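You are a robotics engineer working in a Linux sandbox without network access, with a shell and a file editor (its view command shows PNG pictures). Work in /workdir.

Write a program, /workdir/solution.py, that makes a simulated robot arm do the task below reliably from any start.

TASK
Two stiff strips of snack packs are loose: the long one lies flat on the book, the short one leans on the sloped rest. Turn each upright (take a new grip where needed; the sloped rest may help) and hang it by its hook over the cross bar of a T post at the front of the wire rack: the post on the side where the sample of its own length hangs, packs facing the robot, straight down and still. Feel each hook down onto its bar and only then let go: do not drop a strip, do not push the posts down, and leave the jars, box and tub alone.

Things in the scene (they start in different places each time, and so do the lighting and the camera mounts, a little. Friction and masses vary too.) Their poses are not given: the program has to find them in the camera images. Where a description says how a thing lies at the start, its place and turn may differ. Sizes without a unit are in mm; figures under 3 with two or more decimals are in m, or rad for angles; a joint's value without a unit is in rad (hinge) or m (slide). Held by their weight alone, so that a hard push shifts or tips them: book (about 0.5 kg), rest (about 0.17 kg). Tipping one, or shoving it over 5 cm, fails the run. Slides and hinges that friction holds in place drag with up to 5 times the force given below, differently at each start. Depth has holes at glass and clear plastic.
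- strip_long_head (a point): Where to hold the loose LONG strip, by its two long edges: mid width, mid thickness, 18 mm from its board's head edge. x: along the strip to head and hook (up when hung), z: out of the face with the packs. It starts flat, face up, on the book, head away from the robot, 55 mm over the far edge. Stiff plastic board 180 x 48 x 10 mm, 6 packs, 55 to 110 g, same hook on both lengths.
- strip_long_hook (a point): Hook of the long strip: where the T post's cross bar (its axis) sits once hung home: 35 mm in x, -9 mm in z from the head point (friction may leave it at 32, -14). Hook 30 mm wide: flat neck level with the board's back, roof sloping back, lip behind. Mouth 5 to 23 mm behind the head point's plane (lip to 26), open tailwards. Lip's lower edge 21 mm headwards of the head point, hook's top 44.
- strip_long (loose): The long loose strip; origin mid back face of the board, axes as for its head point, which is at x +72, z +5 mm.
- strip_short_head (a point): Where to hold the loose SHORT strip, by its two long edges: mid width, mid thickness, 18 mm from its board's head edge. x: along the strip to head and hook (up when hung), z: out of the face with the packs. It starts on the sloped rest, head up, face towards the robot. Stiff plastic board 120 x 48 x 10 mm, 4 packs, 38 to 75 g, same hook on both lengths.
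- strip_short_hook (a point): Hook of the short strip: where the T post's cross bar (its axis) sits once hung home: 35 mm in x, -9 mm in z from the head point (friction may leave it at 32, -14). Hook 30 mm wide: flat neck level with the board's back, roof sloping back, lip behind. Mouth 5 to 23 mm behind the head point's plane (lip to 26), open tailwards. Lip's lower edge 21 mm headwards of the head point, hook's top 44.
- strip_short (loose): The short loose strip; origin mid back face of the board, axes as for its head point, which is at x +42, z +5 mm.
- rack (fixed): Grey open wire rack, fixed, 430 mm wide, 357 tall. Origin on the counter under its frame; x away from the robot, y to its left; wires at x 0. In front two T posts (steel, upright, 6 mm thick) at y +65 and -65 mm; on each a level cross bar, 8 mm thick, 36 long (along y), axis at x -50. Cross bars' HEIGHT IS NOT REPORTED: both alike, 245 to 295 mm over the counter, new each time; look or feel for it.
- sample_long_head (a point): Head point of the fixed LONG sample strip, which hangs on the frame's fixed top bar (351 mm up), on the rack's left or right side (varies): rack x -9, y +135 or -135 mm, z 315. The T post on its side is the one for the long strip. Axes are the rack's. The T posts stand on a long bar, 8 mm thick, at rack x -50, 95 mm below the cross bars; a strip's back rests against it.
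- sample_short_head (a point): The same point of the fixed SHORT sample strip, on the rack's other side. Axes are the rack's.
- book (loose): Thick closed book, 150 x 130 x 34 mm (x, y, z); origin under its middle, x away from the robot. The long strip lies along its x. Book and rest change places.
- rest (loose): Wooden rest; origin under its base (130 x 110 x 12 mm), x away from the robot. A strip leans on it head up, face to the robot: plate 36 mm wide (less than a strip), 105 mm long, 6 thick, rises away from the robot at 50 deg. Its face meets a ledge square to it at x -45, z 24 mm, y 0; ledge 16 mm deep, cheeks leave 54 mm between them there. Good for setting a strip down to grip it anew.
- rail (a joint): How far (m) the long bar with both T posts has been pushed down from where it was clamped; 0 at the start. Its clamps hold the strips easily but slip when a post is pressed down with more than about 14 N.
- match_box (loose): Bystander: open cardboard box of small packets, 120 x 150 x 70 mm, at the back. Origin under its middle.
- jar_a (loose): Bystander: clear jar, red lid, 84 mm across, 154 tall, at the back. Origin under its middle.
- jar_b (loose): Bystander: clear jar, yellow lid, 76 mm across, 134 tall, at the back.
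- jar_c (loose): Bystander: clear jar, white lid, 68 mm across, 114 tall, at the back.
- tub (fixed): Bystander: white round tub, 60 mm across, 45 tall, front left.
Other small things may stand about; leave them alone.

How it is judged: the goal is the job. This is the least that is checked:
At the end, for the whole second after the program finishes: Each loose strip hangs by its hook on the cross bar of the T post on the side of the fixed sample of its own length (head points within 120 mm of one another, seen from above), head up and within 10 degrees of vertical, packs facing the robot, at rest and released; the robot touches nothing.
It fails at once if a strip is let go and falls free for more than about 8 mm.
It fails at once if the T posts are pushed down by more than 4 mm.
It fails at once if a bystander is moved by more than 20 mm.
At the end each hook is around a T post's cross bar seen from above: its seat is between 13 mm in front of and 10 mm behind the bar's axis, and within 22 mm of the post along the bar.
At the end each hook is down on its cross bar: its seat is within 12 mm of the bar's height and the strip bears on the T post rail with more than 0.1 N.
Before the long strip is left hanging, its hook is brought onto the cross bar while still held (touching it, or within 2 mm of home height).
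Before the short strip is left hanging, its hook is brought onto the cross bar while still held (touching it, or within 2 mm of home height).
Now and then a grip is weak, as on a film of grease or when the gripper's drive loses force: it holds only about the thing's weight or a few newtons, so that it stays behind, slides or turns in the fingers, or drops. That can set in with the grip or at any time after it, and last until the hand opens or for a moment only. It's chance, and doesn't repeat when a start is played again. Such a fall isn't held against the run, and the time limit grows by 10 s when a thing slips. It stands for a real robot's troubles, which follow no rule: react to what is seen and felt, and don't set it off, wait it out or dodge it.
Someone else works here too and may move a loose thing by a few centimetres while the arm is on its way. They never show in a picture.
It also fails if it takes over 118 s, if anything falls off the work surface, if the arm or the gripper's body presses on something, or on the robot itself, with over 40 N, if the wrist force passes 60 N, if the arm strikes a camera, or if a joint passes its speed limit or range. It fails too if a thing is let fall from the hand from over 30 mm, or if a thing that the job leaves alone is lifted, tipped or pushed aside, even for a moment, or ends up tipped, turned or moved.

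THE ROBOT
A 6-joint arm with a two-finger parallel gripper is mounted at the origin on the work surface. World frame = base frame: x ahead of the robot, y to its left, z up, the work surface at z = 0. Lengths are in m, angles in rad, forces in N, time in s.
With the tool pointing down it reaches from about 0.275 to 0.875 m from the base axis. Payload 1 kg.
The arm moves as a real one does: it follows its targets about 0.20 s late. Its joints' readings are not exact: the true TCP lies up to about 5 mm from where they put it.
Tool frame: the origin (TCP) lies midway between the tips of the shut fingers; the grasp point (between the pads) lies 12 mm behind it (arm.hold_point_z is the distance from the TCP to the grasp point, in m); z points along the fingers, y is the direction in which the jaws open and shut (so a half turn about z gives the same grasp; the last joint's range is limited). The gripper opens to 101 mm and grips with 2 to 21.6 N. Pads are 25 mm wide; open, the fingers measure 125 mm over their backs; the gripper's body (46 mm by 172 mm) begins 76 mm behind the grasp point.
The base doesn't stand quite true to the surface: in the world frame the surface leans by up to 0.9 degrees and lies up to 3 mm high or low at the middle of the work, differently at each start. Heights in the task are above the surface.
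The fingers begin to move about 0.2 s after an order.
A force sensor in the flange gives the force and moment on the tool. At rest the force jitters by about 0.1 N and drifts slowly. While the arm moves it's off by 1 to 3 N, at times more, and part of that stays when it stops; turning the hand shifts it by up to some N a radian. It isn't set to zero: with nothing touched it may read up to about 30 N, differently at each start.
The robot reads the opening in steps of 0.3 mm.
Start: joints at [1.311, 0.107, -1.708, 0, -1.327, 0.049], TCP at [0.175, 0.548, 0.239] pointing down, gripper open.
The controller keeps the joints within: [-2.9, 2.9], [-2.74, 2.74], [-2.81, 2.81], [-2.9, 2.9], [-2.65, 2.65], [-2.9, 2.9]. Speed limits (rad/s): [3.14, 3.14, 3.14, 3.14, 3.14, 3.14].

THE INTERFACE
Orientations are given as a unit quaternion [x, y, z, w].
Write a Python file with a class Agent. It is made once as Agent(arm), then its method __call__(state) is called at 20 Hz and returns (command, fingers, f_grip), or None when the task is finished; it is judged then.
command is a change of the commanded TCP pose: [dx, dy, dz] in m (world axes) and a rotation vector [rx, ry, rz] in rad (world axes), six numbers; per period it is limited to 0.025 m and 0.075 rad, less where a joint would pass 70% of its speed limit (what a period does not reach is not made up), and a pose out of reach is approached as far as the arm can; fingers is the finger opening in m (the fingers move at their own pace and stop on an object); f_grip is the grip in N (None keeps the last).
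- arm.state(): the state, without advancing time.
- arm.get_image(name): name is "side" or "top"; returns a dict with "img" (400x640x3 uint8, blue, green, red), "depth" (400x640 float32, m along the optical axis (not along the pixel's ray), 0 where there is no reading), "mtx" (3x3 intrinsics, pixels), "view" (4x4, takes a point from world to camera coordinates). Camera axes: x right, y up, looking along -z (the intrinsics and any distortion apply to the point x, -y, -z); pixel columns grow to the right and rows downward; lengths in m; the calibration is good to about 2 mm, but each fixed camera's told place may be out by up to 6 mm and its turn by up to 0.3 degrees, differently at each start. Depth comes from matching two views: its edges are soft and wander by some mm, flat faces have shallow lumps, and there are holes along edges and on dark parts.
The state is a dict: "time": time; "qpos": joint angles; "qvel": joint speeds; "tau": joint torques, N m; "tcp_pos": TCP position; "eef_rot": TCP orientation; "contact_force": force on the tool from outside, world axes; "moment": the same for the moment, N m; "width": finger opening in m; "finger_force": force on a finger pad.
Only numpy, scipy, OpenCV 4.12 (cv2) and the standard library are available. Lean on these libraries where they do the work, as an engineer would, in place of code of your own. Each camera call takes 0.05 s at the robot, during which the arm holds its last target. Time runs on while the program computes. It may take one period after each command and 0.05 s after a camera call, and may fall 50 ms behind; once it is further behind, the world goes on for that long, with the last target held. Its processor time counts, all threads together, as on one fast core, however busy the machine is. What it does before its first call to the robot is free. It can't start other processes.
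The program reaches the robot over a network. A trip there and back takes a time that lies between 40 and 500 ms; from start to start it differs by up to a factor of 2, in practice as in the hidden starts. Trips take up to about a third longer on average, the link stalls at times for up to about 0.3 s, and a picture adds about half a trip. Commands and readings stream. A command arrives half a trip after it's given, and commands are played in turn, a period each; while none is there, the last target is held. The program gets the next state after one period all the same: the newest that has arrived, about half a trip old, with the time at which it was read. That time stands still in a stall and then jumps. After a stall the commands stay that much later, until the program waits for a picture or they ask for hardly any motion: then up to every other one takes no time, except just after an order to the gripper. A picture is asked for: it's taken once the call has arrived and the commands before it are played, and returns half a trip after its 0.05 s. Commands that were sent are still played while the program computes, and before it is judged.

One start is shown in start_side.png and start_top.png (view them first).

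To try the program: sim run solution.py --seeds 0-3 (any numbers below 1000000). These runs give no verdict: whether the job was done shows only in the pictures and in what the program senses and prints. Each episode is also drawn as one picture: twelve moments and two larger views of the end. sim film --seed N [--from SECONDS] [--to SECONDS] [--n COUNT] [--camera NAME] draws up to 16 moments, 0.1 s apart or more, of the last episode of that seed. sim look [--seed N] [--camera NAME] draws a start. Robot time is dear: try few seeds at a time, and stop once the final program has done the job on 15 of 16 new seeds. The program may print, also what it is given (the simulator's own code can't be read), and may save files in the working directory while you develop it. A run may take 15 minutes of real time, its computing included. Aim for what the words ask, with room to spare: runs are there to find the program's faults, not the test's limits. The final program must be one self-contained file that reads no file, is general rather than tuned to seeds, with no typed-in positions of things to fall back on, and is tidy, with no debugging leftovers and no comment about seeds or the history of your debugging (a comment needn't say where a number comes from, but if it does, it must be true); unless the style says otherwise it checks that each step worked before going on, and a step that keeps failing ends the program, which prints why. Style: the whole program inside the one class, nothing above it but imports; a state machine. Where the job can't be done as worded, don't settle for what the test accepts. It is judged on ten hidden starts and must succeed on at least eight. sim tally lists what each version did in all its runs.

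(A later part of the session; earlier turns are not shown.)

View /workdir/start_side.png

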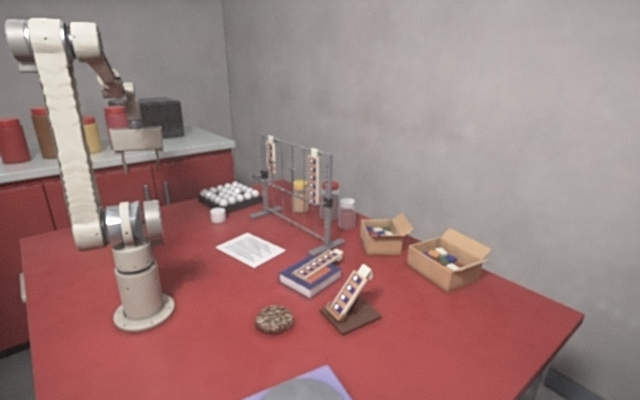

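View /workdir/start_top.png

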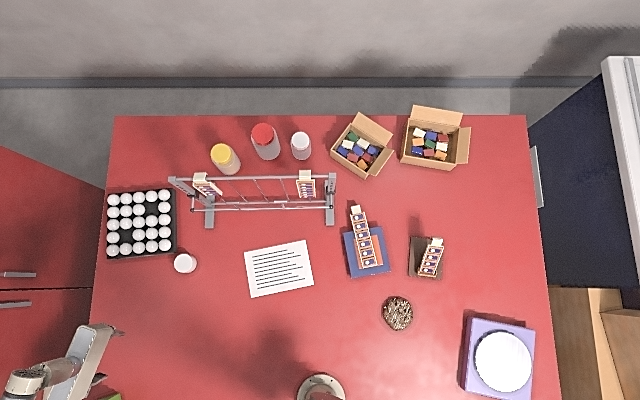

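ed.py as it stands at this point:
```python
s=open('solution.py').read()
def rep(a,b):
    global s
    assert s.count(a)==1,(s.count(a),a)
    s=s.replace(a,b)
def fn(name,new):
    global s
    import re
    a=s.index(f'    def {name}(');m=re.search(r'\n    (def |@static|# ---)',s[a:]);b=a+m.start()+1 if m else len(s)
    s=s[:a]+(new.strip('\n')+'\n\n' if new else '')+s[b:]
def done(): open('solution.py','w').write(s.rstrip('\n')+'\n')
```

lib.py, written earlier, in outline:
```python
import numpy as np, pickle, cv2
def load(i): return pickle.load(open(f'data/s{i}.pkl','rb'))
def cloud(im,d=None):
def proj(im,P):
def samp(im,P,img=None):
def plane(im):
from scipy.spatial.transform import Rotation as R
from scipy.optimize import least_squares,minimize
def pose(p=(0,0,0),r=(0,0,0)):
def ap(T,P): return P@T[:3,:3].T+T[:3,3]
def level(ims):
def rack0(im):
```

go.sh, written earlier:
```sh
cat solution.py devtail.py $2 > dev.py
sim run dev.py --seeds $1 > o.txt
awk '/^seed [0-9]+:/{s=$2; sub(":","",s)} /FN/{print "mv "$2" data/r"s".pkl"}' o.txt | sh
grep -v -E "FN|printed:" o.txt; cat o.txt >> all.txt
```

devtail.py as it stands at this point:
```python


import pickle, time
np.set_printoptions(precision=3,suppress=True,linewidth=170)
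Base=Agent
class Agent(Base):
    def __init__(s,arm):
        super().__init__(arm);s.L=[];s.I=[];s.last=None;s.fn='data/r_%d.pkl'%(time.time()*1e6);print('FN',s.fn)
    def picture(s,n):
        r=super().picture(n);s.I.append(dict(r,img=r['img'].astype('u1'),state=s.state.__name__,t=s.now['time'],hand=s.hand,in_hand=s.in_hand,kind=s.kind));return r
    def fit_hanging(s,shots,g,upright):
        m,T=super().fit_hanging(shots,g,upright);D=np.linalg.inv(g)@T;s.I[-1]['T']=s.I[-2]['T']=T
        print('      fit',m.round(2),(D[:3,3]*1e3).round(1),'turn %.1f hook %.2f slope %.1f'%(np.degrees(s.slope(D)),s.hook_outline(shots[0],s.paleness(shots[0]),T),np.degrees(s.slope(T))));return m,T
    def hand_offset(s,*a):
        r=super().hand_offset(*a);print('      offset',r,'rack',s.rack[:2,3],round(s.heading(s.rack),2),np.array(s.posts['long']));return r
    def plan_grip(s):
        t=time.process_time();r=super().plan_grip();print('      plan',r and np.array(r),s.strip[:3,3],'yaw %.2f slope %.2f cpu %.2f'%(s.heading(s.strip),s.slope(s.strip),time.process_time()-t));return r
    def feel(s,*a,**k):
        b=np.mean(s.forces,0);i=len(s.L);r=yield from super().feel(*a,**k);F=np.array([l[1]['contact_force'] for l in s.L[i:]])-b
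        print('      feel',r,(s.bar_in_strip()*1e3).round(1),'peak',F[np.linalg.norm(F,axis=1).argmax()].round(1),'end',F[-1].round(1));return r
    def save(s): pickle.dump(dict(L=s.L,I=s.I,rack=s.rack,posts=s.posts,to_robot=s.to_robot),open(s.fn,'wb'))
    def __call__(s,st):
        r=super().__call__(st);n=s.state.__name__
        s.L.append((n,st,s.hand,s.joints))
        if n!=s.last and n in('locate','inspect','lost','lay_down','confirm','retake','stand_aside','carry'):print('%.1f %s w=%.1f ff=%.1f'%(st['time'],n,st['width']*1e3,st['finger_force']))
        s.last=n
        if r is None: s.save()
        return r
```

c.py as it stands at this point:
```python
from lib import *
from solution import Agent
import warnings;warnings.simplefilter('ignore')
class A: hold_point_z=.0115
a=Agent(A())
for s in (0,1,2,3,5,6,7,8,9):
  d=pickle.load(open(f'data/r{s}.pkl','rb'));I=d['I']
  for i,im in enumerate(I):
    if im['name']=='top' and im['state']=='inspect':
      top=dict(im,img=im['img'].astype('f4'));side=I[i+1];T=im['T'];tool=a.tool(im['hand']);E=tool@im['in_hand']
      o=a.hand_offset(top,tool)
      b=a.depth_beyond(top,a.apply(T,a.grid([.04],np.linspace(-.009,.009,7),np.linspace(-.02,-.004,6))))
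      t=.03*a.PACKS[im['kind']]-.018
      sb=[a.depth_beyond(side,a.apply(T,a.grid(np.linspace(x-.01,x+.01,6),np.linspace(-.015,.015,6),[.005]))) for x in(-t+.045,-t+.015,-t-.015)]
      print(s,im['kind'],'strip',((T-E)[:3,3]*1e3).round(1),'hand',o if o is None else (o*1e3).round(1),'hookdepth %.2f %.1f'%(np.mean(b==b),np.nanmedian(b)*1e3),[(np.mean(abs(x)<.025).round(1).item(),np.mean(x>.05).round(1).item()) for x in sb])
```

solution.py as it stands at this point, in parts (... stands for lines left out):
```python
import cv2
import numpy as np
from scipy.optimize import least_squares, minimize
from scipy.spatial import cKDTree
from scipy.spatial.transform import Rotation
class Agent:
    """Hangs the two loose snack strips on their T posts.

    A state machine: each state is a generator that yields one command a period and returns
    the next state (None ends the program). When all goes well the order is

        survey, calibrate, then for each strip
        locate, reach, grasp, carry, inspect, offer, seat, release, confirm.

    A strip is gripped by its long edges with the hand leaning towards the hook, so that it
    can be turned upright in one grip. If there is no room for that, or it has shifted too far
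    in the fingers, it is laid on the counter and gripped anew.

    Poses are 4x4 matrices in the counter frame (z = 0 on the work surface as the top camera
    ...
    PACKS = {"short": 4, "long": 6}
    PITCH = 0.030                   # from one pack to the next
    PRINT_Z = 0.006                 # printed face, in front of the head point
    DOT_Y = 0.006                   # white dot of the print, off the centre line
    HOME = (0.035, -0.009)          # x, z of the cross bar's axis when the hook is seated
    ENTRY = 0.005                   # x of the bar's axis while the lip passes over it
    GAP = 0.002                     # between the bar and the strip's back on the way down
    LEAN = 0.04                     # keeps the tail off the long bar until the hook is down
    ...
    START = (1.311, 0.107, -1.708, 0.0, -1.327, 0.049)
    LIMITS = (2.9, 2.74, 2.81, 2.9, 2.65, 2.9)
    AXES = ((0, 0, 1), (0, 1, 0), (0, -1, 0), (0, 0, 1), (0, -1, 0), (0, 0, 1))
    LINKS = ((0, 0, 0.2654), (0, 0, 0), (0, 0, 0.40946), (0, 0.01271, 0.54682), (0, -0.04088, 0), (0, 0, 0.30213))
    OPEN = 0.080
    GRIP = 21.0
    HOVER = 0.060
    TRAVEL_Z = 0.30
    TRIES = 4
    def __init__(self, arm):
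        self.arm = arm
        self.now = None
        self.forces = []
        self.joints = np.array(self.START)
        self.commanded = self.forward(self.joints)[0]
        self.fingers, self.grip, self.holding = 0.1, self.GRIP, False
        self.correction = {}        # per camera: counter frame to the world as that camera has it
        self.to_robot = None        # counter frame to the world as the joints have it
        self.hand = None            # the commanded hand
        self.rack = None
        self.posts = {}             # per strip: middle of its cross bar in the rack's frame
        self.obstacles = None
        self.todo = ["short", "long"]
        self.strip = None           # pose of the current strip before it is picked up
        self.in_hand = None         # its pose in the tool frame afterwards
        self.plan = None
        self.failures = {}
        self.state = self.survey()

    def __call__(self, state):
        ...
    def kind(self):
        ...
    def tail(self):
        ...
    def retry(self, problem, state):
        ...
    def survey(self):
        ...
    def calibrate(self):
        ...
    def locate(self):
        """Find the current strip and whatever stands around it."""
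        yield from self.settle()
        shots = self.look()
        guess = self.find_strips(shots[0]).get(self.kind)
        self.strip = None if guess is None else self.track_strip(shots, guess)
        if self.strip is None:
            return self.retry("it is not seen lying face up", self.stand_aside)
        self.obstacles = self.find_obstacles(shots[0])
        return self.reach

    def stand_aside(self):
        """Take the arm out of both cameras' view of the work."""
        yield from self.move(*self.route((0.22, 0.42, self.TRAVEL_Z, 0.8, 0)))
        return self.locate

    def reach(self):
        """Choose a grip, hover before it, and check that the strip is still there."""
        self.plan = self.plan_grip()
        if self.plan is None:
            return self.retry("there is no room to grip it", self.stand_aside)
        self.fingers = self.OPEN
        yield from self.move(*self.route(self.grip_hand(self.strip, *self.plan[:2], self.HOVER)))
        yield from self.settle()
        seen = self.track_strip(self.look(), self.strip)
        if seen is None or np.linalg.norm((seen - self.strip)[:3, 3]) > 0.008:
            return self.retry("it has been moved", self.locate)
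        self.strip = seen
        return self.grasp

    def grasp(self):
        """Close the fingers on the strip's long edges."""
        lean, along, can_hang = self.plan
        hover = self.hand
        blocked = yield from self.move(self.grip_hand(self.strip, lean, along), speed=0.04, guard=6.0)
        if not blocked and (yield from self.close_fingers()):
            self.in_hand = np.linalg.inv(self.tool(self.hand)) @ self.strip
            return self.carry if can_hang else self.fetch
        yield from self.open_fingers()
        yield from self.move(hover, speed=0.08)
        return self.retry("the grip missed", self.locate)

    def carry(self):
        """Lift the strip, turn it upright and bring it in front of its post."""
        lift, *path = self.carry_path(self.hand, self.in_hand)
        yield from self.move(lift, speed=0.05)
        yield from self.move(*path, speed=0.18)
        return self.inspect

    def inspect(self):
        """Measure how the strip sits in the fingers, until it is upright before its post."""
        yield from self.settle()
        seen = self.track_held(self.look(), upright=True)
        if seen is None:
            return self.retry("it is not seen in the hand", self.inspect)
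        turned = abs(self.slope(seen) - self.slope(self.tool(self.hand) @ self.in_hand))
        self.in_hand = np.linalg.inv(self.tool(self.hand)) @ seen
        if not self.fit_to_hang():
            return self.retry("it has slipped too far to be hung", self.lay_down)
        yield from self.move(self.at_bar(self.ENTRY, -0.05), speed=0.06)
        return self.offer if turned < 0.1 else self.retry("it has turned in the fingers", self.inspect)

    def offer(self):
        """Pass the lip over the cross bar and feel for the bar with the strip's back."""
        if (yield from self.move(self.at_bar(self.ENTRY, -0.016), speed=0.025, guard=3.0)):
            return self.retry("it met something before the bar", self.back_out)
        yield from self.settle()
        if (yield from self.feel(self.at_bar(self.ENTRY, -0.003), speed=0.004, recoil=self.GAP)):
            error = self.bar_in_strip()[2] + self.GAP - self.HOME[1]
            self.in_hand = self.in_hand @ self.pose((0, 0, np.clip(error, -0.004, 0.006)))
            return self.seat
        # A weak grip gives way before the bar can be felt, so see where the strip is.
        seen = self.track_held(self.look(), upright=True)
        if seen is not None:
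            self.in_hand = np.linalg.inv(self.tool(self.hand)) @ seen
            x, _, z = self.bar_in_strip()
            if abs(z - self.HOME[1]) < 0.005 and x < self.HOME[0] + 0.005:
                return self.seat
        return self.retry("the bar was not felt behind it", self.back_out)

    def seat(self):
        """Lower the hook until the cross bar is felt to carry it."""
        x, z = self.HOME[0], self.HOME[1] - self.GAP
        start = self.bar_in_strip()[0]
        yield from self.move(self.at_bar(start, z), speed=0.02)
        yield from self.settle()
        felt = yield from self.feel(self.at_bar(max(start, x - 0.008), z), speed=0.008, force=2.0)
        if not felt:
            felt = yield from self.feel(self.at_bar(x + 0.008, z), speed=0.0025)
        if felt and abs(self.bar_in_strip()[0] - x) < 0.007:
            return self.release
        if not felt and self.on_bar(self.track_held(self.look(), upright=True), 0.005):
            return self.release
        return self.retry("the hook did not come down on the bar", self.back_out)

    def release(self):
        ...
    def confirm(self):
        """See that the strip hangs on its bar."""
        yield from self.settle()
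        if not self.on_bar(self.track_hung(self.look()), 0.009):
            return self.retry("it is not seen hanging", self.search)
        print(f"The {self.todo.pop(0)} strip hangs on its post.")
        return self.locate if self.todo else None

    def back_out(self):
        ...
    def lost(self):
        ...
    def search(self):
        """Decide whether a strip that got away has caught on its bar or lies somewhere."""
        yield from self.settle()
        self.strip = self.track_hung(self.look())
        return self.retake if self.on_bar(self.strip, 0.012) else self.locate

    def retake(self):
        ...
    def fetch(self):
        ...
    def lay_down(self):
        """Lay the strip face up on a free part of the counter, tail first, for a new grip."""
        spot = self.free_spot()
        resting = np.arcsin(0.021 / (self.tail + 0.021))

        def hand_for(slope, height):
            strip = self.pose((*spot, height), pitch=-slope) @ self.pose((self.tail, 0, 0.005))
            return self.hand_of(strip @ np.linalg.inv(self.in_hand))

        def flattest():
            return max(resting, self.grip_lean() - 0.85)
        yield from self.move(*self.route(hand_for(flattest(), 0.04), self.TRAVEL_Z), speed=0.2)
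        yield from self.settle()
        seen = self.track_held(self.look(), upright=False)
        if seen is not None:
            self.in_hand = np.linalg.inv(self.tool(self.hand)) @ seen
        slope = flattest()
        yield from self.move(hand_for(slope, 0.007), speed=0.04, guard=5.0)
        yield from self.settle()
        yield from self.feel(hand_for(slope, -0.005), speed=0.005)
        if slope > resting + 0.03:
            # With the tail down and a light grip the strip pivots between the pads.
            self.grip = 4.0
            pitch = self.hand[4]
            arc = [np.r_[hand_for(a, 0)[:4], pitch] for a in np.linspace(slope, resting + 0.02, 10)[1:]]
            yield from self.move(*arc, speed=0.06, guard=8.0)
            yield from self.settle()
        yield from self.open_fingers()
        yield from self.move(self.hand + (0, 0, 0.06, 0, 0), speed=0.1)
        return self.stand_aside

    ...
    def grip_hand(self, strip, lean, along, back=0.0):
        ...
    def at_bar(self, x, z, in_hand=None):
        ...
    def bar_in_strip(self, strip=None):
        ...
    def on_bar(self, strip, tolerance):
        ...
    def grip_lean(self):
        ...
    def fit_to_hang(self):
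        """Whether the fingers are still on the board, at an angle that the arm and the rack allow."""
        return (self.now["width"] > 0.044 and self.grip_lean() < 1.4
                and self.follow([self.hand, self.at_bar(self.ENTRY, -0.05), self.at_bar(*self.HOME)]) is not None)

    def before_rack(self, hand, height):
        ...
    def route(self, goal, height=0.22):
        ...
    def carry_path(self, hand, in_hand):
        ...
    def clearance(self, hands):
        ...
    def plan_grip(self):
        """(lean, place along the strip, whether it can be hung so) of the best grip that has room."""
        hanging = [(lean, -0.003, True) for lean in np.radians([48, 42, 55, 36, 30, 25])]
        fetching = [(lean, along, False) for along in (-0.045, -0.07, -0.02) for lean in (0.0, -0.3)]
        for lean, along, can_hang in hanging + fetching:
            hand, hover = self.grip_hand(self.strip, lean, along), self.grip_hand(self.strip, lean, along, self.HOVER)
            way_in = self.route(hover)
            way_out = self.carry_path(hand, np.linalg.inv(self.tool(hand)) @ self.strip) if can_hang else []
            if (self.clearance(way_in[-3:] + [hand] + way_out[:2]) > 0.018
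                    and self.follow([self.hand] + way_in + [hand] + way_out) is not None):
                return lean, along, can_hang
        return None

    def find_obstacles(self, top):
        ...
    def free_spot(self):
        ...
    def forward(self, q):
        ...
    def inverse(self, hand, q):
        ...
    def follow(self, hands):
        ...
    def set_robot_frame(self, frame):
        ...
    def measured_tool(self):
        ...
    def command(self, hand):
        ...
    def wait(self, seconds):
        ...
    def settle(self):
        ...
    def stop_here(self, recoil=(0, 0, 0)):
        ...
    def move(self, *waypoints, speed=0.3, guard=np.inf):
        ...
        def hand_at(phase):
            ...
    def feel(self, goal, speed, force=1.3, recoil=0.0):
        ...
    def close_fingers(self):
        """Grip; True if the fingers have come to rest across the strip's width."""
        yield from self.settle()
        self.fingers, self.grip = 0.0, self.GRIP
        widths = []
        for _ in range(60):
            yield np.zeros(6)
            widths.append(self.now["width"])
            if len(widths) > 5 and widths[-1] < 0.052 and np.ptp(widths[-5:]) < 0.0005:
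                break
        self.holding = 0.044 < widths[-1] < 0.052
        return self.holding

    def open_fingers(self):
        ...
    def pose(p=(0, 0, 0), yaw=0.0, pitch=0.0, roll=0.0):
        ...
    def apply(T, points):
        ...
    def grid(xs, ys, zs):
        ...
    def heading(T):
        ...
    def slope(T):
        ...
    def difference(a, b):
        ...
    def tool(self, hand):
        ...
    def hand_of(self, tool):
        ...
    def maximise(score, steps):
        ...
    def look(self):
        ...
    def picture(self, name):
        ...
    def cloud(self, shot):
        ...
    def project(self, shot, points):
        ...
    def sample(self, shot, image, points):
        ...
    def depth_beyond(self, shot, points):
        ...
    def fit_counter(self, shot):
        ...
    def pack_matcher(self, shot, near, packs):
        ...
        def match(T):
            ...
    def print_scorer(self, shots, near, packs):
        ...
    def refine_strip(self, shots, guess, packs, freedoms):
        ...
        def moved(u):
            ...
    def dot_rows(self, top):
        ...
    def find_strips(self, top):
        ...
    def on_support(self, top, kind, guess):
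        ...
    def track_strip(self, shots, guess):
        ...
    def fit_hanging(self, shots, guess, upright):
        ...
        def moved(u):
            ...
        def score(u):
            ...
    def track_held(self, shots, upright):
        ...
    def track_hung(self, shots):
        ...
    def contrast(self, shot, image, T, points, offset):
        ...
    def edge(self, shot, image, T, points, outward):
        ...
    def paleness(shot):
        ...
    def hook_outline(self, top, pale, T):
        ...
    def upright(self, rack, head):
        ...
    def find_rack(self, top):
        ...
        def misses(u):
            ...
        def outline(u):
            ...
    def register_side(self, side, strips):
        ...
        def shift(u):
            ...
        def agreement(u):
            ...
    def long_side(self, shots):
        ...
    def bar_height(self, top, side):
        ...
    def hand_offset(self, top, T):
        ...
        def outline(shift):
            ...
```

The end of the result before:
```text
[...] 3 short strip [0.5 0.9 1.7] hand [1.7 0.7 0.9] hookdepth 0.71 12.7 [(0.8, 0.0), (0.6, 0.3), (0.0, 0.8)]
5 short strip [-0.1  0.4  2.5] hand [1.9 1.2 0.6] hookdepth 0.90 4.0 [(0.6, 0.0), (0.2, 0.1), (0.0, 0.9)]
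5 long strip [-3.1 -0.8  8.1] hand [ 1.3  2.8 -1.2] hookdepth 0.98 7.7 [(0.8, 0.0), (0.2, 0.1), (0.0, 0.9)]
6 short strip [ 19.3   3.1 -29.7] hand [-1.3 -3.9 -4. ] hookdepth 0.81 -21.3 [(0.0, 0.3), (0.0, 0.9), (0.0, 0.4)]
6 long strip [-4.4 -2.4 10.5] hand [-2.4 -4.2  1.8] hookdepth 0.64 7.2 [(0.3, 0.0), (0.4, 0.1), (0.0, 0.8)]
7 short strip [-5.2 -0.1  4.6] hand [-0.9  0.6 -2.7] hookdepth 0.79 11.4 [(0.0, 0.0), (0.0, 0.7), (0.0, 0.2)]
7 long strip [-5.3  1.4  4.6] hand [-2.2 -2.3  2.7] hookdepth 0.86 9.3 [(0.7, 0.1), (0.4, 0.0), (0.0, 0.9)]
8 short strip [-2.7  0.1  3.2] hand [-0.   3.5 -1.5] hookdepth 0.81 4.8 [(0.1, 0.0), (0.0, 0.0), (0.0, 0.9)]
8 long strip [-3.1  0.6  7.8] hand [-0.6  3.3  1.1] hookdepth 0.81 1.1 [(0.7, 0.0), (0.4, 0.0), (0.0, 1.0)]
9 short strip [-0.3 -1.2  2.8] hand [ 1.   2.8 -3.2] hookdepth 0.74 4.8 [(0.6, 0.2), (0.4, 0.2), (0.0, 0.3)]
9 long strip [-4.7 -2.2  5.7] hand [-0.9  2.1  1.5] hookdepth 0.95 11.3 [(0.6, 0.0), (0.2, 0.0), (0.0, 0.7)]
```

```bash
cd /workdir; python3 - <<'E'
from ed import *
rep("[-0.100])","[-0.098])")
rep("(lean, -0.003, True)","(lean, 0.0, True)")
fn('fit_hanging','''
    def still_there(self, before, after):
        """Whether the strip looks as it did before, in whichever camera the arm leaves a view."""
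        n = self.PACKS[self.kind]
        pack = self.grid(np.linspace(-0.015, 0.018, 12), np.linspace(-0.027, 0.027, 19), [self.PRINT_Z])
        points = self.apply(self.strip, np.array([pack - (self.PITCH * k, 0, 0) for k in range(n)]))
        same = np.zeros(n, bool)
        for pair in zip(before, after):
            old, new = (self.sample(shot, shot["img"][..., 1], points) for shot in pair)
            same |= [cv2.matchTemplate(a, b, cv2.TM_CCOEFF_NORMED).item() > 0.7 for a, b in zip(old, new)]
        beyond = max(self.pack_matcher(shot, self.strip, (-1, n))(self.strip).max() for shot in after)
        return same.sum() >= n - 2 and same[-1] and beyond < 0.6

    def hook_depth(self, top, T):
        """1 if the top camera's depth finds the hook of a strip at T, falling to 0 a pack's length off."""
        roof = self.grid([0.038], np.linspace(-0.009, 0.009, 5), np.linspace(-0.02, -0.004, 4))
        beyond = self.depth_beyond(top, self.apply(T, roof))
        beyond = beyond[np.isfinite(beyond)]
        return np.exp(-((np.median(beyond) - 0.005) / 0.015) ** 4) if len(beyond) > 2 else 0.0

    def fit_hanging(self, shots, guess):
        """(quality, pose) of a strip off the counter, near a guess with the right heading.

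        The quality is about 1.2 for a strip in full view and under 0.5 where there is none."""
        top, side = shots
        packs = range(1, self.PACKS[self.kind])
        match, pale = self.pack_matcher(side, guess, packs), self.paleness(top)
        print_above = self.print_scorer([top], guess, packs)
        upright = self.slope(guess) > 1.2

        def moved(u):
            return guess @ self.pose(u[:3], pitch=u[3])

        def score(u):
            T = moved(u)
            above = 0.5 * self.hook_outline(top, pale, T) if upright else print_above(T)
            return match(T).mean() + above - 0.004 * np.sum((u / (0.005, 0.003, 0.004, 0.03)) ** 2)
        near = np.linspace(-0.008, 0.008, 5)
        start = max((np.r_[shift, 0] for shift in self.grid(near, near, near)), key=score)
        u, quality = self.maximise(lambda u: score(start + u), [0.002, 0.002, 0.002, 0.02])
        return quality + 0.4 * self.hook_depth(top, moved(start + u)), moved(start + u)
''')
fn('track_held','''
    def track_held(self, least=0.7):
        """Look how the strip sits in the fingers, even if it has turned or slid; False if it is not seen."""
        top, side = shots = self.look()
        tool = self.tool(self.hand)
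        expected = tool @ self.in_hand
        quality, T = self.fit_hanging(shots, expected)
        match = self.pack_matcher(side, expected, range(1, self.PACKS[self.kind]))
        if quality < 1.0 or match(T).mean() < 0.4:
            pivot = self.pose((self.hand[:3] - expected[:3, 3])) @ expected
            turns = [pivot @ self.pose(pitch=a) for a in np.arange(-1.7, 0.9, 0.05)]
            slides = [self.pose(p) for p in self.grid(np.arange(-0.05, 0.021, 0.005), [0], np.linspace(-0.012, 0.012, 5))]
            guesses = sorted((turn @ slide for turn in turns for slide in slides), key=lambda G: -match(G).mean())[:40]
            print_above = self.print_scorer([top], expected, range(1, self.PACKS[self.kind]))
            guess = max(guesses, key=lambda G: match(G).mean() + print_above(G) + 0.4 * self.hook_depth(top, G))
            other = self.fit_hanging(shots, guess)
            if other[0] > quality + 0.12:
                quality, T = other
        if quality > least:
            self.in_hand = np.linalg.inv(tool) @ T
        return quality > least
''')
fn('track_hung','''
    def track_hung(self):
        """Pose of the current strip on its post; None if it is not seen there."""
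        home = self.upright(self.rack, self.posts[self.kind]) @ self.pose((-self.HOME[0], 0, -self.HOME[1]))
        quality, T = self.fit_hanging(self.look(), home)
        return T if quality > 0.7 else None
''')
rep("self.on_bar(self.track_hung(self.look()), 0.009)","self.on_bar(self.track_hung(), 0.009)")
rep("self.track_hung(self.look())","self.track_hung()")
rep('''        shots = self.look()
        guess''','''        shots = self.located_in = self.look()
        guess''')
rep("        self.in_hand = None ","        self.located_in = None      # the pictures that gave that pose\n        self.in_hand = None ")
rep('''        seen = self.track_strip(self.look(), self.strip)
        if seen is None or np.linalg.norm((seen - self.strip)[:3, 3]) > 0.008:
            return self.retry("it has been moved", self.locate)
        self.strip = seen
''','''        if not self.still_there(self.located_in, self.look()):
            return self.retry("it has been moved", self.stand_aside)
''')
fn('stand_aside','''
    def stand_aside(self):
        """Take the arm out of the cameras' view of the strip: a little at first, then altogether."""
        near, far = np.array([0.40, 0.14, 0.25, 0.2, -0.5]), np.array([0.20, 0.42, 0.25, 1.0, 0])
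        yield from self.move(*self.route(far if np.linalg.norm((self.hand - near)[:2]) < 0.05 else near))
        return self.locate
''')
fn('carry','''
    def lift(self):
        """Raise the strip while turning it nearly upright, and see that it has come along."""
        clear, out, _, _ = self.carry_path(self.hand, self.in_hand)
        yield from self.move(clear, speed=0.05)
        yield from self.move(out, speed=0.18)
        yield from self.settle()
        self.track_held()
        return self.carry if self.fit_to_hang() else self.retry("it has slipped too far to be hung", self.lay_down)

    def carry(self):
        """Bring the strip upright in front of its post."""
        yield from self.move(*self.carry_path(self.hand, self.in_hand)[1:], speed=0.2)
        return self.inspect
''')
rep("return self.carry if can_hang","return self.lift if can_hang")
rep("grasp, carry,","grasp, lift, carry,")
fn('inspect','''
    def inspect(self):
        """Measure how the strip sits in the fingers, until it is upright before its post."""
        yield from self.settle()
        lean = self.grip_lean()
        if not self.track_held():
            return self.retry("it is not seen in the hand", self.inspect)
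        if not self.fit_to_hang():
            return self.retry("it has slipped too far to be hung", self.lay_down)
        yield from self.move(self.at_bar(self.ENTRY, -0.05), speed=0.06)
        if abs(self.grip_lean() - lean) > 0.1:
            return self.retry("it has turned in the fingers", self.inspect)
        return self.offer
''')
rep('''        seen = self.track_held(self.look(), upright=True)
        if seen is not None:
            self.in_hand = np.linalg.inv(self.tool(self.hand)) @ seen
            x, _, z''','''        if self.track_held():
            x, _, z''')
rep("not felt and self.on_bar(self.track_held(self.look(), upright=True), 0.005)","not felt and self.track_held() and self.on_bar(self.tool(self.hand) @ self.in_hand, 0.005)")
rep('''        seen = self.track_held(self.look(), upright=False)
        if seen is not None:
            self.in_hand = np.linalg.inv(self.tool(self.hand)) @ seen
''','''        self.track_held(least=0.4)
''')
rep("self.follow([self.hand, self.at_bar(self.ENTRY, -0.05), self.at_bar(*self.HOME)])","self.follow([*self.carry_path(self.hand, self.in_hand), self.at_bar(*self.HOME)])")
rep("0.044 < widths[-1] < 0.052\n",'0.044 < widths[-1] < 0.052 and self.now["finger_force"] > 0.8 * self.GRIP\n')
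rep("have come to rest across the strip's width","press with full force across the strip's width")
rep("else self.locate\n\n    def retake","else self.stand_aside\n\n    def retake")
done()
import ed
t=open('devtail.py').read()
t=t.replace("def fit_hanging(s,shots,g,upright)","def fit_hanging(s,shots,g)").replace("(shots,g,upright)","(shots,g)").replace("m.round(2)","round(m,2)").replace("'carry')","'lift')").replace("if r is None: s.save()","if r is None or n in('lost',) and s.L[-2][0]!=n or len(s.L)%400==0: s.save()")
open('devtail.py','w').write(t)
E
cat > c.py <<'E'
from lib import *
from solution import Agent
import time
class A: hold_point_z=.0115
a=Agent(A());rng=np.random.default_rng(0)
for s in (0,1,2,3,5,6,7,8,9):
  d=pickle.load(open(f'data/r{s}.pkl','rb'));I=[dict(im,img=im['img'].astype('f4')) for im in d['I']]
  for i,im in enumerate(I):
    if im['name']!='top':continue
    sh=I[i:i+2];a.todo=[im['kind']]
    if im['state']=='locate':
      g=a.find_strips(im).get(a.kind);ref=sh
      if g is not None:a.strip=a.track_strip(sh,g)
      if g is None or a.strip is None:print(s,'not located',g is None)
    if im['state']=='reach':
      S=a.strip
      print(s,a.kind,'still',a.still_there(ref,sh),[int(a.still_there(ref,[dict(x,view=x['view']@pose(R.from_euler('z',a.heading(S)).apply(v))) for x in sh])) for v in([.03,0,0],[-.03,0,0],[.01,0,0],[0,.01,0],[.012,.016,0],[0,-.02,0])])
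    if im['state']=='inspect':
      a.hand=im['hand'];a.look=lambda:sh;a.in_hand=im['in_hand'];ok=a.track_held();T0=a.in_hand;r=[]
      for p,x in((.15,0),(.5,.01),(0,.02),(0,.03),(1.,0)):
        a.in_hand=T0@a.pose((x,0,0),pitch=p);t=time.process_time();k=a.track_held();D=np.linalg.inv(T0)@a.in_hand;r.append('%d %.0fmm %.0fdeg'%(k,np.linalg.norm(D[:3,3])*1e3,np.degrees(a.slope(D))))
      print('   held',ok,((np.linalg.inv(im['in_hand'])@T0)[:3,3]*1e3).round(),round(a.fit_hanging(sh,a.tool(a.hand)@T0)[0],2),r,round(time.process_time()-t,2))
E
OMP_NUM_THREADS=1 python3 c.py
```

```text
0 short still True [0, 0, 0, 0, 0, 0]
   held True [ 5. -2.  3.] 1.29 ['1 4mm -4deg', '1 0mm 0deg', '1 0mm 0deg', '1 0mm 0deg', '1 0mm 0deg'] 0.61
0 long still True [0, 0, 0, 0, 0, 0]
   held True [ 7. -2.  6.] 1.31 ['1 0mm 0deg', '1 0mm 0deg', '1 0mm 0deg', '1 0mm 0deg', '1 0mm 0deg'] 0.62
1 short still True [0, 0, 0, 0, 0, 0]
   held True [5. 4. 3.] 1.37 ['1 0mm -1deg', '1 0mm -0deg', '1 0mm 0deg', '1 0mm 0deg', '1 0mm 0deg'] 0.6
1 long still True [0, 0, 0, 0, 0, 0]
   held True [6. 5. 3.] 1.27 ['1 0mm -0deg', '1 0mm 0deg', '1 0mm 0deg', '1 0mm 0deg', '1 0mm 0deg'] 0.6
2 short still True [0, 0, 0, 0, 0, 0]
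   held True [3. 4. 1.] 1.17 ['1 0mm -0deg', '0 10mm -29deg', '1 0mm -0deg', '1 0mm -0deg', '0 0mm -57deg'] 0.57
2 long still True [0, 0, 0, 0, 0, 0]
2 not located True
2 long still True [0, 0, 0, 0, 0, 0]
   held True [6. 2. 2.] 1.3 ['1 0mm -0deg', '1 0mm -0deg', '1 0mm -0deg', '1 0mm -0deg', '1 0mm -0deg'] 0.7
3 short still True [0, 0, 0, 0, 0, 0]
   held True [ 2.  1. -0.] 1.16 ['1 0mm 0deg', '1 0mm 0deg', '1 0mm 0deg', '1 0mm 0deg', '1 0mm 0deg'] 0.56
3 long still True [0, 0, 0, 0, 0, 0]
3 not located True
3 long still True [0, 0, 0, 0, 0, 0]
3 not located True
3 long still True [0, 0, 0, 0, 0, 0]
3 not located True
3 long still True [0, 0, 0, 0, 0, 0]
5 short still True [0, 0, 0, 0, 0, 0]
   held True [3. 0. 0.] 1.26 ['1 0mm -0deg', '1 0mm -0deg', '1 0mm -0deg', '1 0mm -0deg', '1 0mm -0deg'] 0.51
5 long still True [0, 0, 0, 0, 0, 0]
   held True [ 8. -1.  3.] 1.38 ['1 0mm -0deg', '1 0mm -0deg', '1 0mm -0deg', '1 0mm -0deg', '1 0mm -0deg'] 0.71
6 short still True [0, 0, 0, 0, 0, 0]
   held True [ 5. -3.  4.] 1.15 ['1 0mm 0deg', '1 0mm 0deg', '1 0mm 0deg', '1 0mm 0deg', '1 0mm 0deg'] 0.64
6 long still True [0, 0, 0, 0, 0, 0]
   held True [10. -2.  5.] 1.28 ['1 0mm -0deg', '1 0mm -0deg', '1 0mm -0deg', '1 0mm -0deg', '1 0mm -0deg'] 0.78
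7 short still True [0, 0, 0, 0, 0, 0]
   held True [ 5. -1.  5.] 1.22 ['1 5mm -5deg', '1 5mm -5deg', '1 0mm 0deg', '1 0mm 0deg', '1 5mm -5deg'] 0.51
7 long still True [0, 0, 0, 0, 0, 0]
   held True [4. 1. 5.] 1.14 ['1 1mm 0deg', '1 1mm 0deg', '1 1mm 0deg', '1 1mm 0deg', '1 1mm 0deg'] 0.59
8 not located True
8 short still True [0, 0, 0, 0, 0, 0]
   held True [3. 0. 3.] 1.25 ['1 0mm 0deg', '1 0mm 0deg', '1 0mm 0deg', '1 0mm 0deg', '1 0mm 0deg'] 0.64
8 long still True [0, 0, 0, 0, 0, 0]
   held True [8. 1. 3.] 1.33 ['1 0mm -0deg', '1 0mm 0deg', '1 0mm 0deg', '1 0mm 0deg', '1 0mm 0deg'] 0.58
9 short still True [0, 0, 0, 0, 0, 0]
   held True [ 3. -1.  1.] 1.34 ['1 0mm -1deg', '1 0mm -0deg', '1 0mm -0deg', '1 0mm -0deg', '1 0mm -0deg'] 0.66
9 long still True [0, 0, 0, 0, 0, 0]
   held True [ 6. -2.  5.] 1.35 ['1 0mm -0deg', '1 0mm 0deg', '1 0mm 0deg', '1 0mm 0deg', '1 0mm 0deg'] 0.76
```

```bash
cd /workdir; sed -i 's/(0.005, 0.003, 0.004, 0.03)/(0.005, 0.003, 0.004, 0.045)/' solution.py; bash go.sh 3,4,10,11,12,13,14,15 | grep -v -E "feel False .*27\.|locate w|confirm w|inspect w|hangs on"
```

```text
seed 3: ran (66.94 s, 0.8 s of it while the program computed)
  peaks (forces smoothed over 0.04 s; joint_speed as a share of its limit): {'wrist_N': 5.3, 'joint_speed': 0.37}
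          offset [ 0.003 -0.004  0.008] rack [0.657 0.165] 0.01 [-0.05  -0.065  0.273]
          plan [0.838 0.    1.   ] [ 0.459 -0.425  0.106] yaw 0.01 slope 0.87 cpu 0.06
    11.0 lift w=47.9 ff=17.3
          fit 0.84 [7.8 1.5 6.7] turn 0.9 hook 0.72 slope 80.4
          fit 1.51 [ 4.1 -1.4  2.7] turn -0.2 hook 0.68 slope 93.6
          fit 1.17 [0.5 2.7 0.8] turn -1.4 hook 0.64 slope 86.3
          feel True [  4.9  -0.1 -12.7] peak [-1.5 -0.1  0.9] end [ 0.7  0.2 -0. ]
          feel True [ 34.   -0.3 -10.4] peak [ 0.4 -0.7  1.8] end [ 0.6 -0.1  1.5]
          fit 1.25 [-1.7 -0.1  2.7] turn 2.0 hook 0.42 slope 92.0
          plan [0.838 0.    1.   ] [ 0.578 -0.245  0.038] yaw -0.32 slope -0.01 cpu 0.06
    41.7 lift w=47.9 ff=21.0
          fit 1.33 [3.7 0.2 1.4] turn 1.7 hook 0.65 slope 81.2
          fit 1.3 [-3.7  0.4 -0.1] turn 1.6 hook 0.76 slope 89.3
          feel True [  5.5   0.  -11.9] peak [-5.9 -0.1  1.5] end [-1.   0.  -0.6]
          feel True [ 36.6  -0.4 -10.3] peak [1.1 0.4 2.3] end [1.3 0.4 2.2]
          fit 1.34 [-3.7  0.4  0.5] turn 0.8 hook 0.69 slope 90.8
seed 4: ran (67.99 s, 0.93 s of it while the program computed)
  peaks (forces smoothed over 0.04 s; joint_speed as a share of its limit): {'wrist_N': 7.0, 'joint_speed': 0.47}
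          offset [ 0.001  0.002 -0.003] rack [0.589 0.218] -0.11 [-0.05   0.065  0.289]
          plan [0.838 0.    1.   ] [ 0.459 -0.309  0.106] yaw -0.03 slope 0.87 cpu 0.10
    11.2 lift w=47.9 ff=21.0
          fit 1.35 [-2.2 -1.7 -1.2] turn 1.8 hook 0.29 slope 81.3
          fit 1.17 [ 0.8  2.8 -2.3] turn -1.2 hook 0.61 slope 86.5
          feel True [  5.3  -0.  -10.3] peak [-6.8  0.9  2.4] end [ 0.3  0.  -0.4]
          feel True [ 36.8  -0.6 -10.5] peak [ 0.7 -0.5  2.6] end [ 1.3 -0.4  2. ]
          fit 1.12 [-3.3  0.3 -0.1] turn -0.4 hook 0.61 slope 89.6
          plan [0.838 0.    1.   ] [ 0.574 -0.13   0.038] yaw 0.05 slope -0.01 cpu 0.05
    42.2 lift w=47.9 ff=21.0
          fit 1.28 [ 3.2 -1.2  5.8] turn 1.0 hook 0.20 slope 80.5
          fit 1.04 [0.3 3.  0.1] turn -1.0 hook 0.56 slope 86.7
          fit 0.32 [-4.6  0.7  0.5] turn 0.3 hook -0.02 slope 56.5
          feel True [  4.9  -0.2 -11.8] peak [-5.3  0.5  1.1] end [-0.5 -0.3 -0.3]
          feel True [ 36.6  -0.4 -10.6] peak [ 1.  -0.3  2.6] end [ 1.6 -0.3  2.2]
          fit 0.86 [-3.6  0.5  0.3] turn 0.3 hook 0.52 slope 90.3
seed 10: ran (89.56 s, 1.06 s of it while the program computed)
  peaks (forces smoothed over 0.04 s; joint_speed as a share of its limit): {'wrist_N': 14.24, 'joint_speed': 0.49}
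          offset [ 0.004  0.002 -0.002] rack [0.6   0.167] -0.09 [-0.05   0.065  0.281]
          plan None [ 0.557 -0.149  0.105] yaw 0.01 slope 0.86 cpu 0.23
    short strip: there is no room to grip it; trying again.
    4.5 stand_aside w=99.9 ff=0.0
          plan [ 0.    -0.045  0.   ] [ 0.557 -0.149  0.105] yaw 0.00 slope 0.86 cpu 0.17
    15.2 lay_down w=47.9 ff=21.0
          fit 1.14 [ 2.7 -0.3 -0.2] turn 1.8 hook 0.43 slope 11.6
          feel True [228.4 166.1 222.1] peak [-3.2  1.   8.4] end [-1.1 -0.1  3.4]
    25.2 stand_aside w=80.0 ff=0.0
          plan [0.524 0.    1.   ] [ 0.359 -0.06   0.021] yaw -0.00 slope 0.17 cpu 0.17
    34.1 lift w=47.9 ff=21.0
          fit 1.28 [-0.6 -1.1  4.8] turn -0.0 hook 0.29 slope 61.5
          fit 1.28 [1.3 2.3 2. ] turn -0.8 hook 0.58 slope 86.9
          feel True [  4.9  -0.2 -11.3] peak [-14.2   0.7   4.4] end [-0.2  0.1  0.6]
          feel True [ 33.5  -0.3 -10.7] peak [ 1.3 -0.1  2.3] end [ 1.3 -0.1  2.3]
          fit 1.37 [-0.8 -0.1 -0.1] turn -0.3 hook 0.60 slope 89.7
          plan [0.733 0.    1.   ] [ 0.582 -0.397  0.039] yaw -0.11 slope -0.00 cpu 0.07
    64.7 lift w=47.9 ff=20.8
          fit 1.36 [ 0.6 -5.7  8. ] turn 0.2 hook 0.41 slope 73.7
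          fit 1.12 [3.  6.1 1.3] turn -0.7 hook 0.52 slope 87.0
          feel True [  5.   -0.2 -14. ] peak [-7.4  0.3  1.9] end [-0.1 -0.3 -0. ]
          feel True [ 32.   -0.4 -10.6] peak [ 0.9 -0.4  3.2] end [0.5 0.1 2.8]
          fit 1.23 [-2.   1.4  0. ] turn -0.6 hook 0.52 slope 89.4
seed 11: ran (71.94 s, 0.67 s of it while the program computed)
  peaks (forces smoothed over 0.04 s; joint_speed as a share of its limit): {'wrist_N': 17.96, 'joint_speed': 0.48}
          offset [-0.003 -0.002  0.009] rack [0.56  0.162] -0.11 [-0.05   0.065  0.251]
          plan [0.838 0.    1.   ] [ 0.445 -0.371  0.106] yaw -0.20 slope 0.88 cpu 0.06
    12.9 lift w=47.9 ff=21.0
          fit 1.35 [ 1.6 -1.   1.5] turn 1.1 hook 0.48 slope 80.6
          fit 1.14 [1.3 2.9 1.9] turn -1.5 hook 0.62 slope 86.2
          feel True [  5.1   0.1 -11.9] peak [-6.3  0.4  1.3] end [-1.8  0.1  0.1]
          feel True [ 33.9  -0.5 -10.5] peak [ 1.6 -0.1  2.6] end [ 1.6 -0.1  2.6]
          fit 1.25 [-2.5  0.4 -0.3] turn -0.3 hook 0.62 slope 89.7
          plan [-0.3   -0.045  0.   ] [ 0.565 -0.163  0.038] yaw 0.29 slope -0.01 cpu 0.20
    47.6 lay_down w=47.9 ff=21.4
          fit 1.19 [-0.8  0.3 -6.2] turn 0.7 hook 0.51 slope 7.2
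          feel True [183.5 312.2 206.9] peak [-1.2  0.3  6.6] end [0.7 0.1 3.5]
    58.1 stand_aside w=80.0 ff=0.0
    long strip: it is not seen lying face up; trying again.
    60.2 stand_aside w=80.0 ff=0.0
    long strip: it is not seen lying face up; trying again.
    63.2 stand_aside w=80.0 ff=0.0
    long strip: it is not seen lying face up; trying again.
    66.4 stand_aside w=80.0 ff=0.0
    Stopping at the long strip: it is not seen lying face up, 4 times.
seed 12: ran (101.37 s, 0.64 s of it while the program computed)
  peaks (forces smoothed over 0.04 s; joint_speed as a share of its limit): {'wrist_N': 7.64, 'joint_speed': 0.48}
          offset [ 0.001  0.002 -0.003] rack [0.585 0.2  ] -0.08 [-0.05   0.065  0.288]
          plan [0.838 0.    1.   ] [ 0.467 -0.367  0.106] yaw -0.20 slope 0.87 cpu 0.06
    12.2 lift w=47.9 ff=21.0
          fit 1.34 [ 2.8 -2.8  4.3] turn 0.6 hook 0.42 slope 80.1
          fit 1.31 [ 1.1  5.9 -2.6] turn -1.0 hook 0.72 slope 86.7
          feel True [  5.5   0.2 -11.2] peak [-6.7  0.7  0.8] end [-1.5  0.1 -0.4]
          feel True [ 40.5  -0.5 -10.5] peak [ 1.3 -0.7  2.5] end [ 1.7 -0.3  2.1]
          fit 1.21 [-8.9  0.5  0.4] turn -0.2 hook 0.71 slope 89.8
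    short strip: it is not seen hanging; trying again.
          fit 1.22 [-8.2  0.4  0.2] turn 0.3 hook 0.71 slope 90.3
    38.5 retake w=80.0 ff=0.0
          feel False [ 35.2  -0.  -11. ] peak [ 0.3  0.3 -0.4] end [0.2 0.2 0. ]
          feel True [ 38.7  -0.4 -10.6] peak [ 0.9 -0.1  2.8] end [1.4 0.2 2.4]
          fit 1.17 [-8.9  3.5  0.4] turn 0.4 hook 0.67 slope 90.4
    short strip: it is not seen hanging; trying again.
          fit 1.21 [-7.6  3.1  0.3] turn 0.2 hook 0.68 slope 90.2
    52.2 retake w=80.0 ff=0.0
          feel False [ 34.6   0.  -11. ] peak [ 0.3 -0.1  0.2] end [-0.1 -0.   0.3]
          feel True [ 41.5  -0.4 -10.6] peak [0.7 0.1 2.3] end [0.7 0.2 2. ]
          fit 1.19 [-7.7  3.3  0.4] turn 0.3 hook 0.68 slope 90.3
          plan [0.628 0.    1.   ] [ 0.658 -0.175  0.038] yaw 0.07 slope -0.00 cpu 0.13
    75.1 lift w=47.9 ff=21.0
          fit 1.18 [ 0.8 -0.3  4. ] turn 0.5 hook 0.57 slope 68.0
          fit 1.19 [5.5 3.  1.8] turn -0.2 hook 0.63 slope 87.5
          feel True [  4.9  -0.2 -13.8] peak [-8.1  0.2  1.4] end [-1.5 -0.1 -0.2]
          feel True [ 35.4  -0.4 -10.6] peak [1.9 0.  3. ] end [1.9 0.  3. ]
          fit 1.0 [-7.6  1.6 -0.5] turn 0.6 hook 0.57 slope 90.6
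seed 13: ran (74.13 s, 0.46 s of it while the program computed)
  peaks (forces smoothed over 0.04 s; joint_speed as a share of its limit): {'wrist_N': 9.23, 'joint_speed': 0.4}
          offset [0.011 0.004 0.005] rack [0.645 0.211] -0.06 [-0.05   0.065  0.279]
          plan [0.838 0.    1.   ] [ 0.568 -0.399  0.106] yaw -0.01 slope 0.87 cpu 0.05
    12.8 lift w=47.9 ff=21.0
          fit 1.44 [ 0.5 -2.1  2.5] turn 1.0 hook 0.51 slope 80.5
          fit 1.42 [4.9 3.1 0. ] turn -1.5 hook 0.63 slope 86.2
          feel True [  5.3   0.  -12. ] peak [-9.2  0.8  2.8] end [-9.2  0.8  2.8]
          feel True [ 34.3  -0.4 -10.5] peak [1.1 0.4 2.4] end [1.1 0.4 2.4]
          fit 1.33 [-1.6  0.7  0.3] turn 0.5 hook 0.63 slope 90.5
          plan [0.733 0.    1.   ] [ 0.585 -0.252  0.038] yaw -0.17 slope -0.00 cpu 0.08
    46.9 lift w=47.9 ff=21.0
          fit 1.39 [ 2.  -1.7  4.5] turn 0.8 hook 0.51 slope 74.3
          fit 1.14 [4.6 3.4 0.3] turn -1.8 hook 0.53 slope 85.9
          feel True [  5.2  -0.2 -12.1] peak [-8.4  0.5  1.6] end [-2.7  0.4 -0.6]
          feel True [ 33.8  -0.5 -10.5] peak [ 1.6 -0.8  3.4] end [ 1.6 -0.8  3.4]
          fit 1.29 [-0.5 -0.1  0.9] turn -0.5 hook 0.59 slope 89.5
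seed 14: ran (72.37 s, 0.62 s of it while the program computed)
  peaks (forces smoothed over 0.04 s; joint_speed as a share of its limit): {'wrist_N': 6.23, 'joint_speed': 0.43}
          offset [0.    0.004 0.003] rack [0.626 0.165] 0.09 [-0.05   0.065  0.29 ]
          plan [0.838 0.    1.   ] [ 0.483 -0.143  0.105] yaw 0.14 slope 0.87 cpu 0.06
    11.4 lift w=47.9 ff=21.0
          fit 1.52 [ 1.8 -0.6  0.6] turn 1.5 hook 0.71 slope 81.0
          fit 1.44 [0.2 2.  0.6] turn -1.1 hook 0.74 slope 86.7
          feel True [  5.6   0.1 -12.1] peak [-5.9 -0.2  1.6] end [-2.  -0.2 -0.1]
          feel True [ 39.2  -0.2 -10.6] peak [1.1 0.1 2.1] end [1.  0.2 1.9]
          fit 1.4 [-5.6 -0.4  0.8] turn 1.1 hook 0.63 slope 91.1
          plan [0.838 0.    1.   ] [ 0.588 -0.324  0.038] yaw 0.05 slope -0.01 cpu 0.07
    43.6 lift w=47.9 ff=21.0
          fit 0.86 [ 1.  -2.6  2.4] turn 0.6 hook 0.72 slope 80.1
          fit 1.49 [-1.1 -0.9  3.2] turn 2.2 hook 0.70 slope 90.3
          fit 1.32 [0.3 2.3 1.3] turn -1.1 hook 0.73 slope 86.6
          feel True [  5.5   0.1 -12.1] peak [-5.3 -1.   1.2] end [-1.6 -0.4 -0.9]
          feel True [ 39.8  -0.3 -10.4] peak [ 1.3 -0.3  2.7] end [1.6 0.2 2.4]
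          fit 1.27 [-4.1  0.5  2. ] turn 0.7 hook 0.54 slope 90.7
seed 15: stopped at 118.01 s: out of time (118.01 s, 1.23 s of it while the program computed)
  peaks (forces smoothed over 0.04 s; joint_speed as a share of its limit): {'wrist_N': 19.54, 'joint_speed': 0.48}
          offset [0.002 0.002 0.007] rack [0.597 0.201] -0.11 [-0.05   0.065  0.287]
          plan [0.838 0.    1.   ] [ 0.463 -0.34   0.105] yaw -0.01 slope 0.87 cpu 0.05
    11.9 lift w=47.9 ff=21.0
          fit 1.44 [ 2.3 -2.4  2.5] turn 1.4 hook 0.60 slope 80.9
          fit 1.19 [ 5.9  2.7 -0.6] turn -2.3 hook 0.60 slope 85.4
          feel True [  5.3   0.1 -11.2] peak [-6.3  0.6  1.6] end [-1.2 -0.  -0.5]
          feel True [ 33.4  -0.4 -10.6] peak [ 1.5 -0.1  2.4] end [ 1.5 -0.1  2.4]
          fit 1.15 [-5.6  1.1  0.1] turn 1.9 hook 0.56 slope 91.9
          plan [-0.3  -0.07  0.  ] [ 0.626 -0.122  0.038] yaw 0.02 slope -0.01 cpu 0.23
    44.9 lay_down w=47.9 ff=21.0
          fit 0.73 [-9.4 -4.2  1.7] turn -0.9 hook -0.05 slope 5.7
          fit 0.72 [ 1.4  3.5 -0.5] turn 0.7 hook 0.12 slope 18.8
          feel True [195.9 295.8 237.6] peak [-1.9  0.2  5.4] end [ 0.8  0.4 -0. ]
    58.8 stand_aside w=80.0 ff=0.0
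          plan [ 0.    -0.045  0.   ] [ 0.416 -0.026  0.024] yaw 0.01 slope 0.11 cpu 0.17
    71.9 lay_down w=47.9 ff=20.8
          fit 1.21 [-0.2 -1.3 -2.9] turn -0.6 hook 0.01 slope 6.0
          feel True [195.4 296.4 237.9] peak [-2.   0.6  7.9] end [ 0.4  0.3 -0.1]
    82.3 stand_aside w=80.0 ff=0.0
          plan [ 0.   -0.07  0.  ] [ 0.382 -0.031  0.023] yaw -0.03 slope 0.11 cpu 0.20
    95.3 lay_down w=47.9 ff=20.9
          fit 1.18 [-0.6 -3.7 -1.1] turn -0.6 hook 0.09 slope 6.0
          feel True [194.9 296.4 236.4] peak [-3.   0.   8.7] end [ 1.8 -0.2 -0.2]
    105.3 stand_aside w=80.0 ff=0.0
          plan [ 0.    -0.045  0.   ] [ 0.383 -0.029  0.024] yaw -0.03 slope 0.11 cpu 0.22
seed 3 drawn, picture: /workdir/pics/film_34_3.png
seed 4 drawn, picture: /workdir/pics/film_34_4.png
seed 10 drawn, picture: /workdir/pics/film_34_10.png
seed 11 drawn, picture: /workdir/pics/film_34_11.png
seed 12 drawn, picture: /workdir/pics/film_34_12.png
seed 13 drawn, picture: /workdir/pics/film_34_13.png
seed 14 drawn, picture: /workdir/pics/film_34_14.png
seed 15 drawn, picture: /workdir/pics/film_34_15.png
8 run
```

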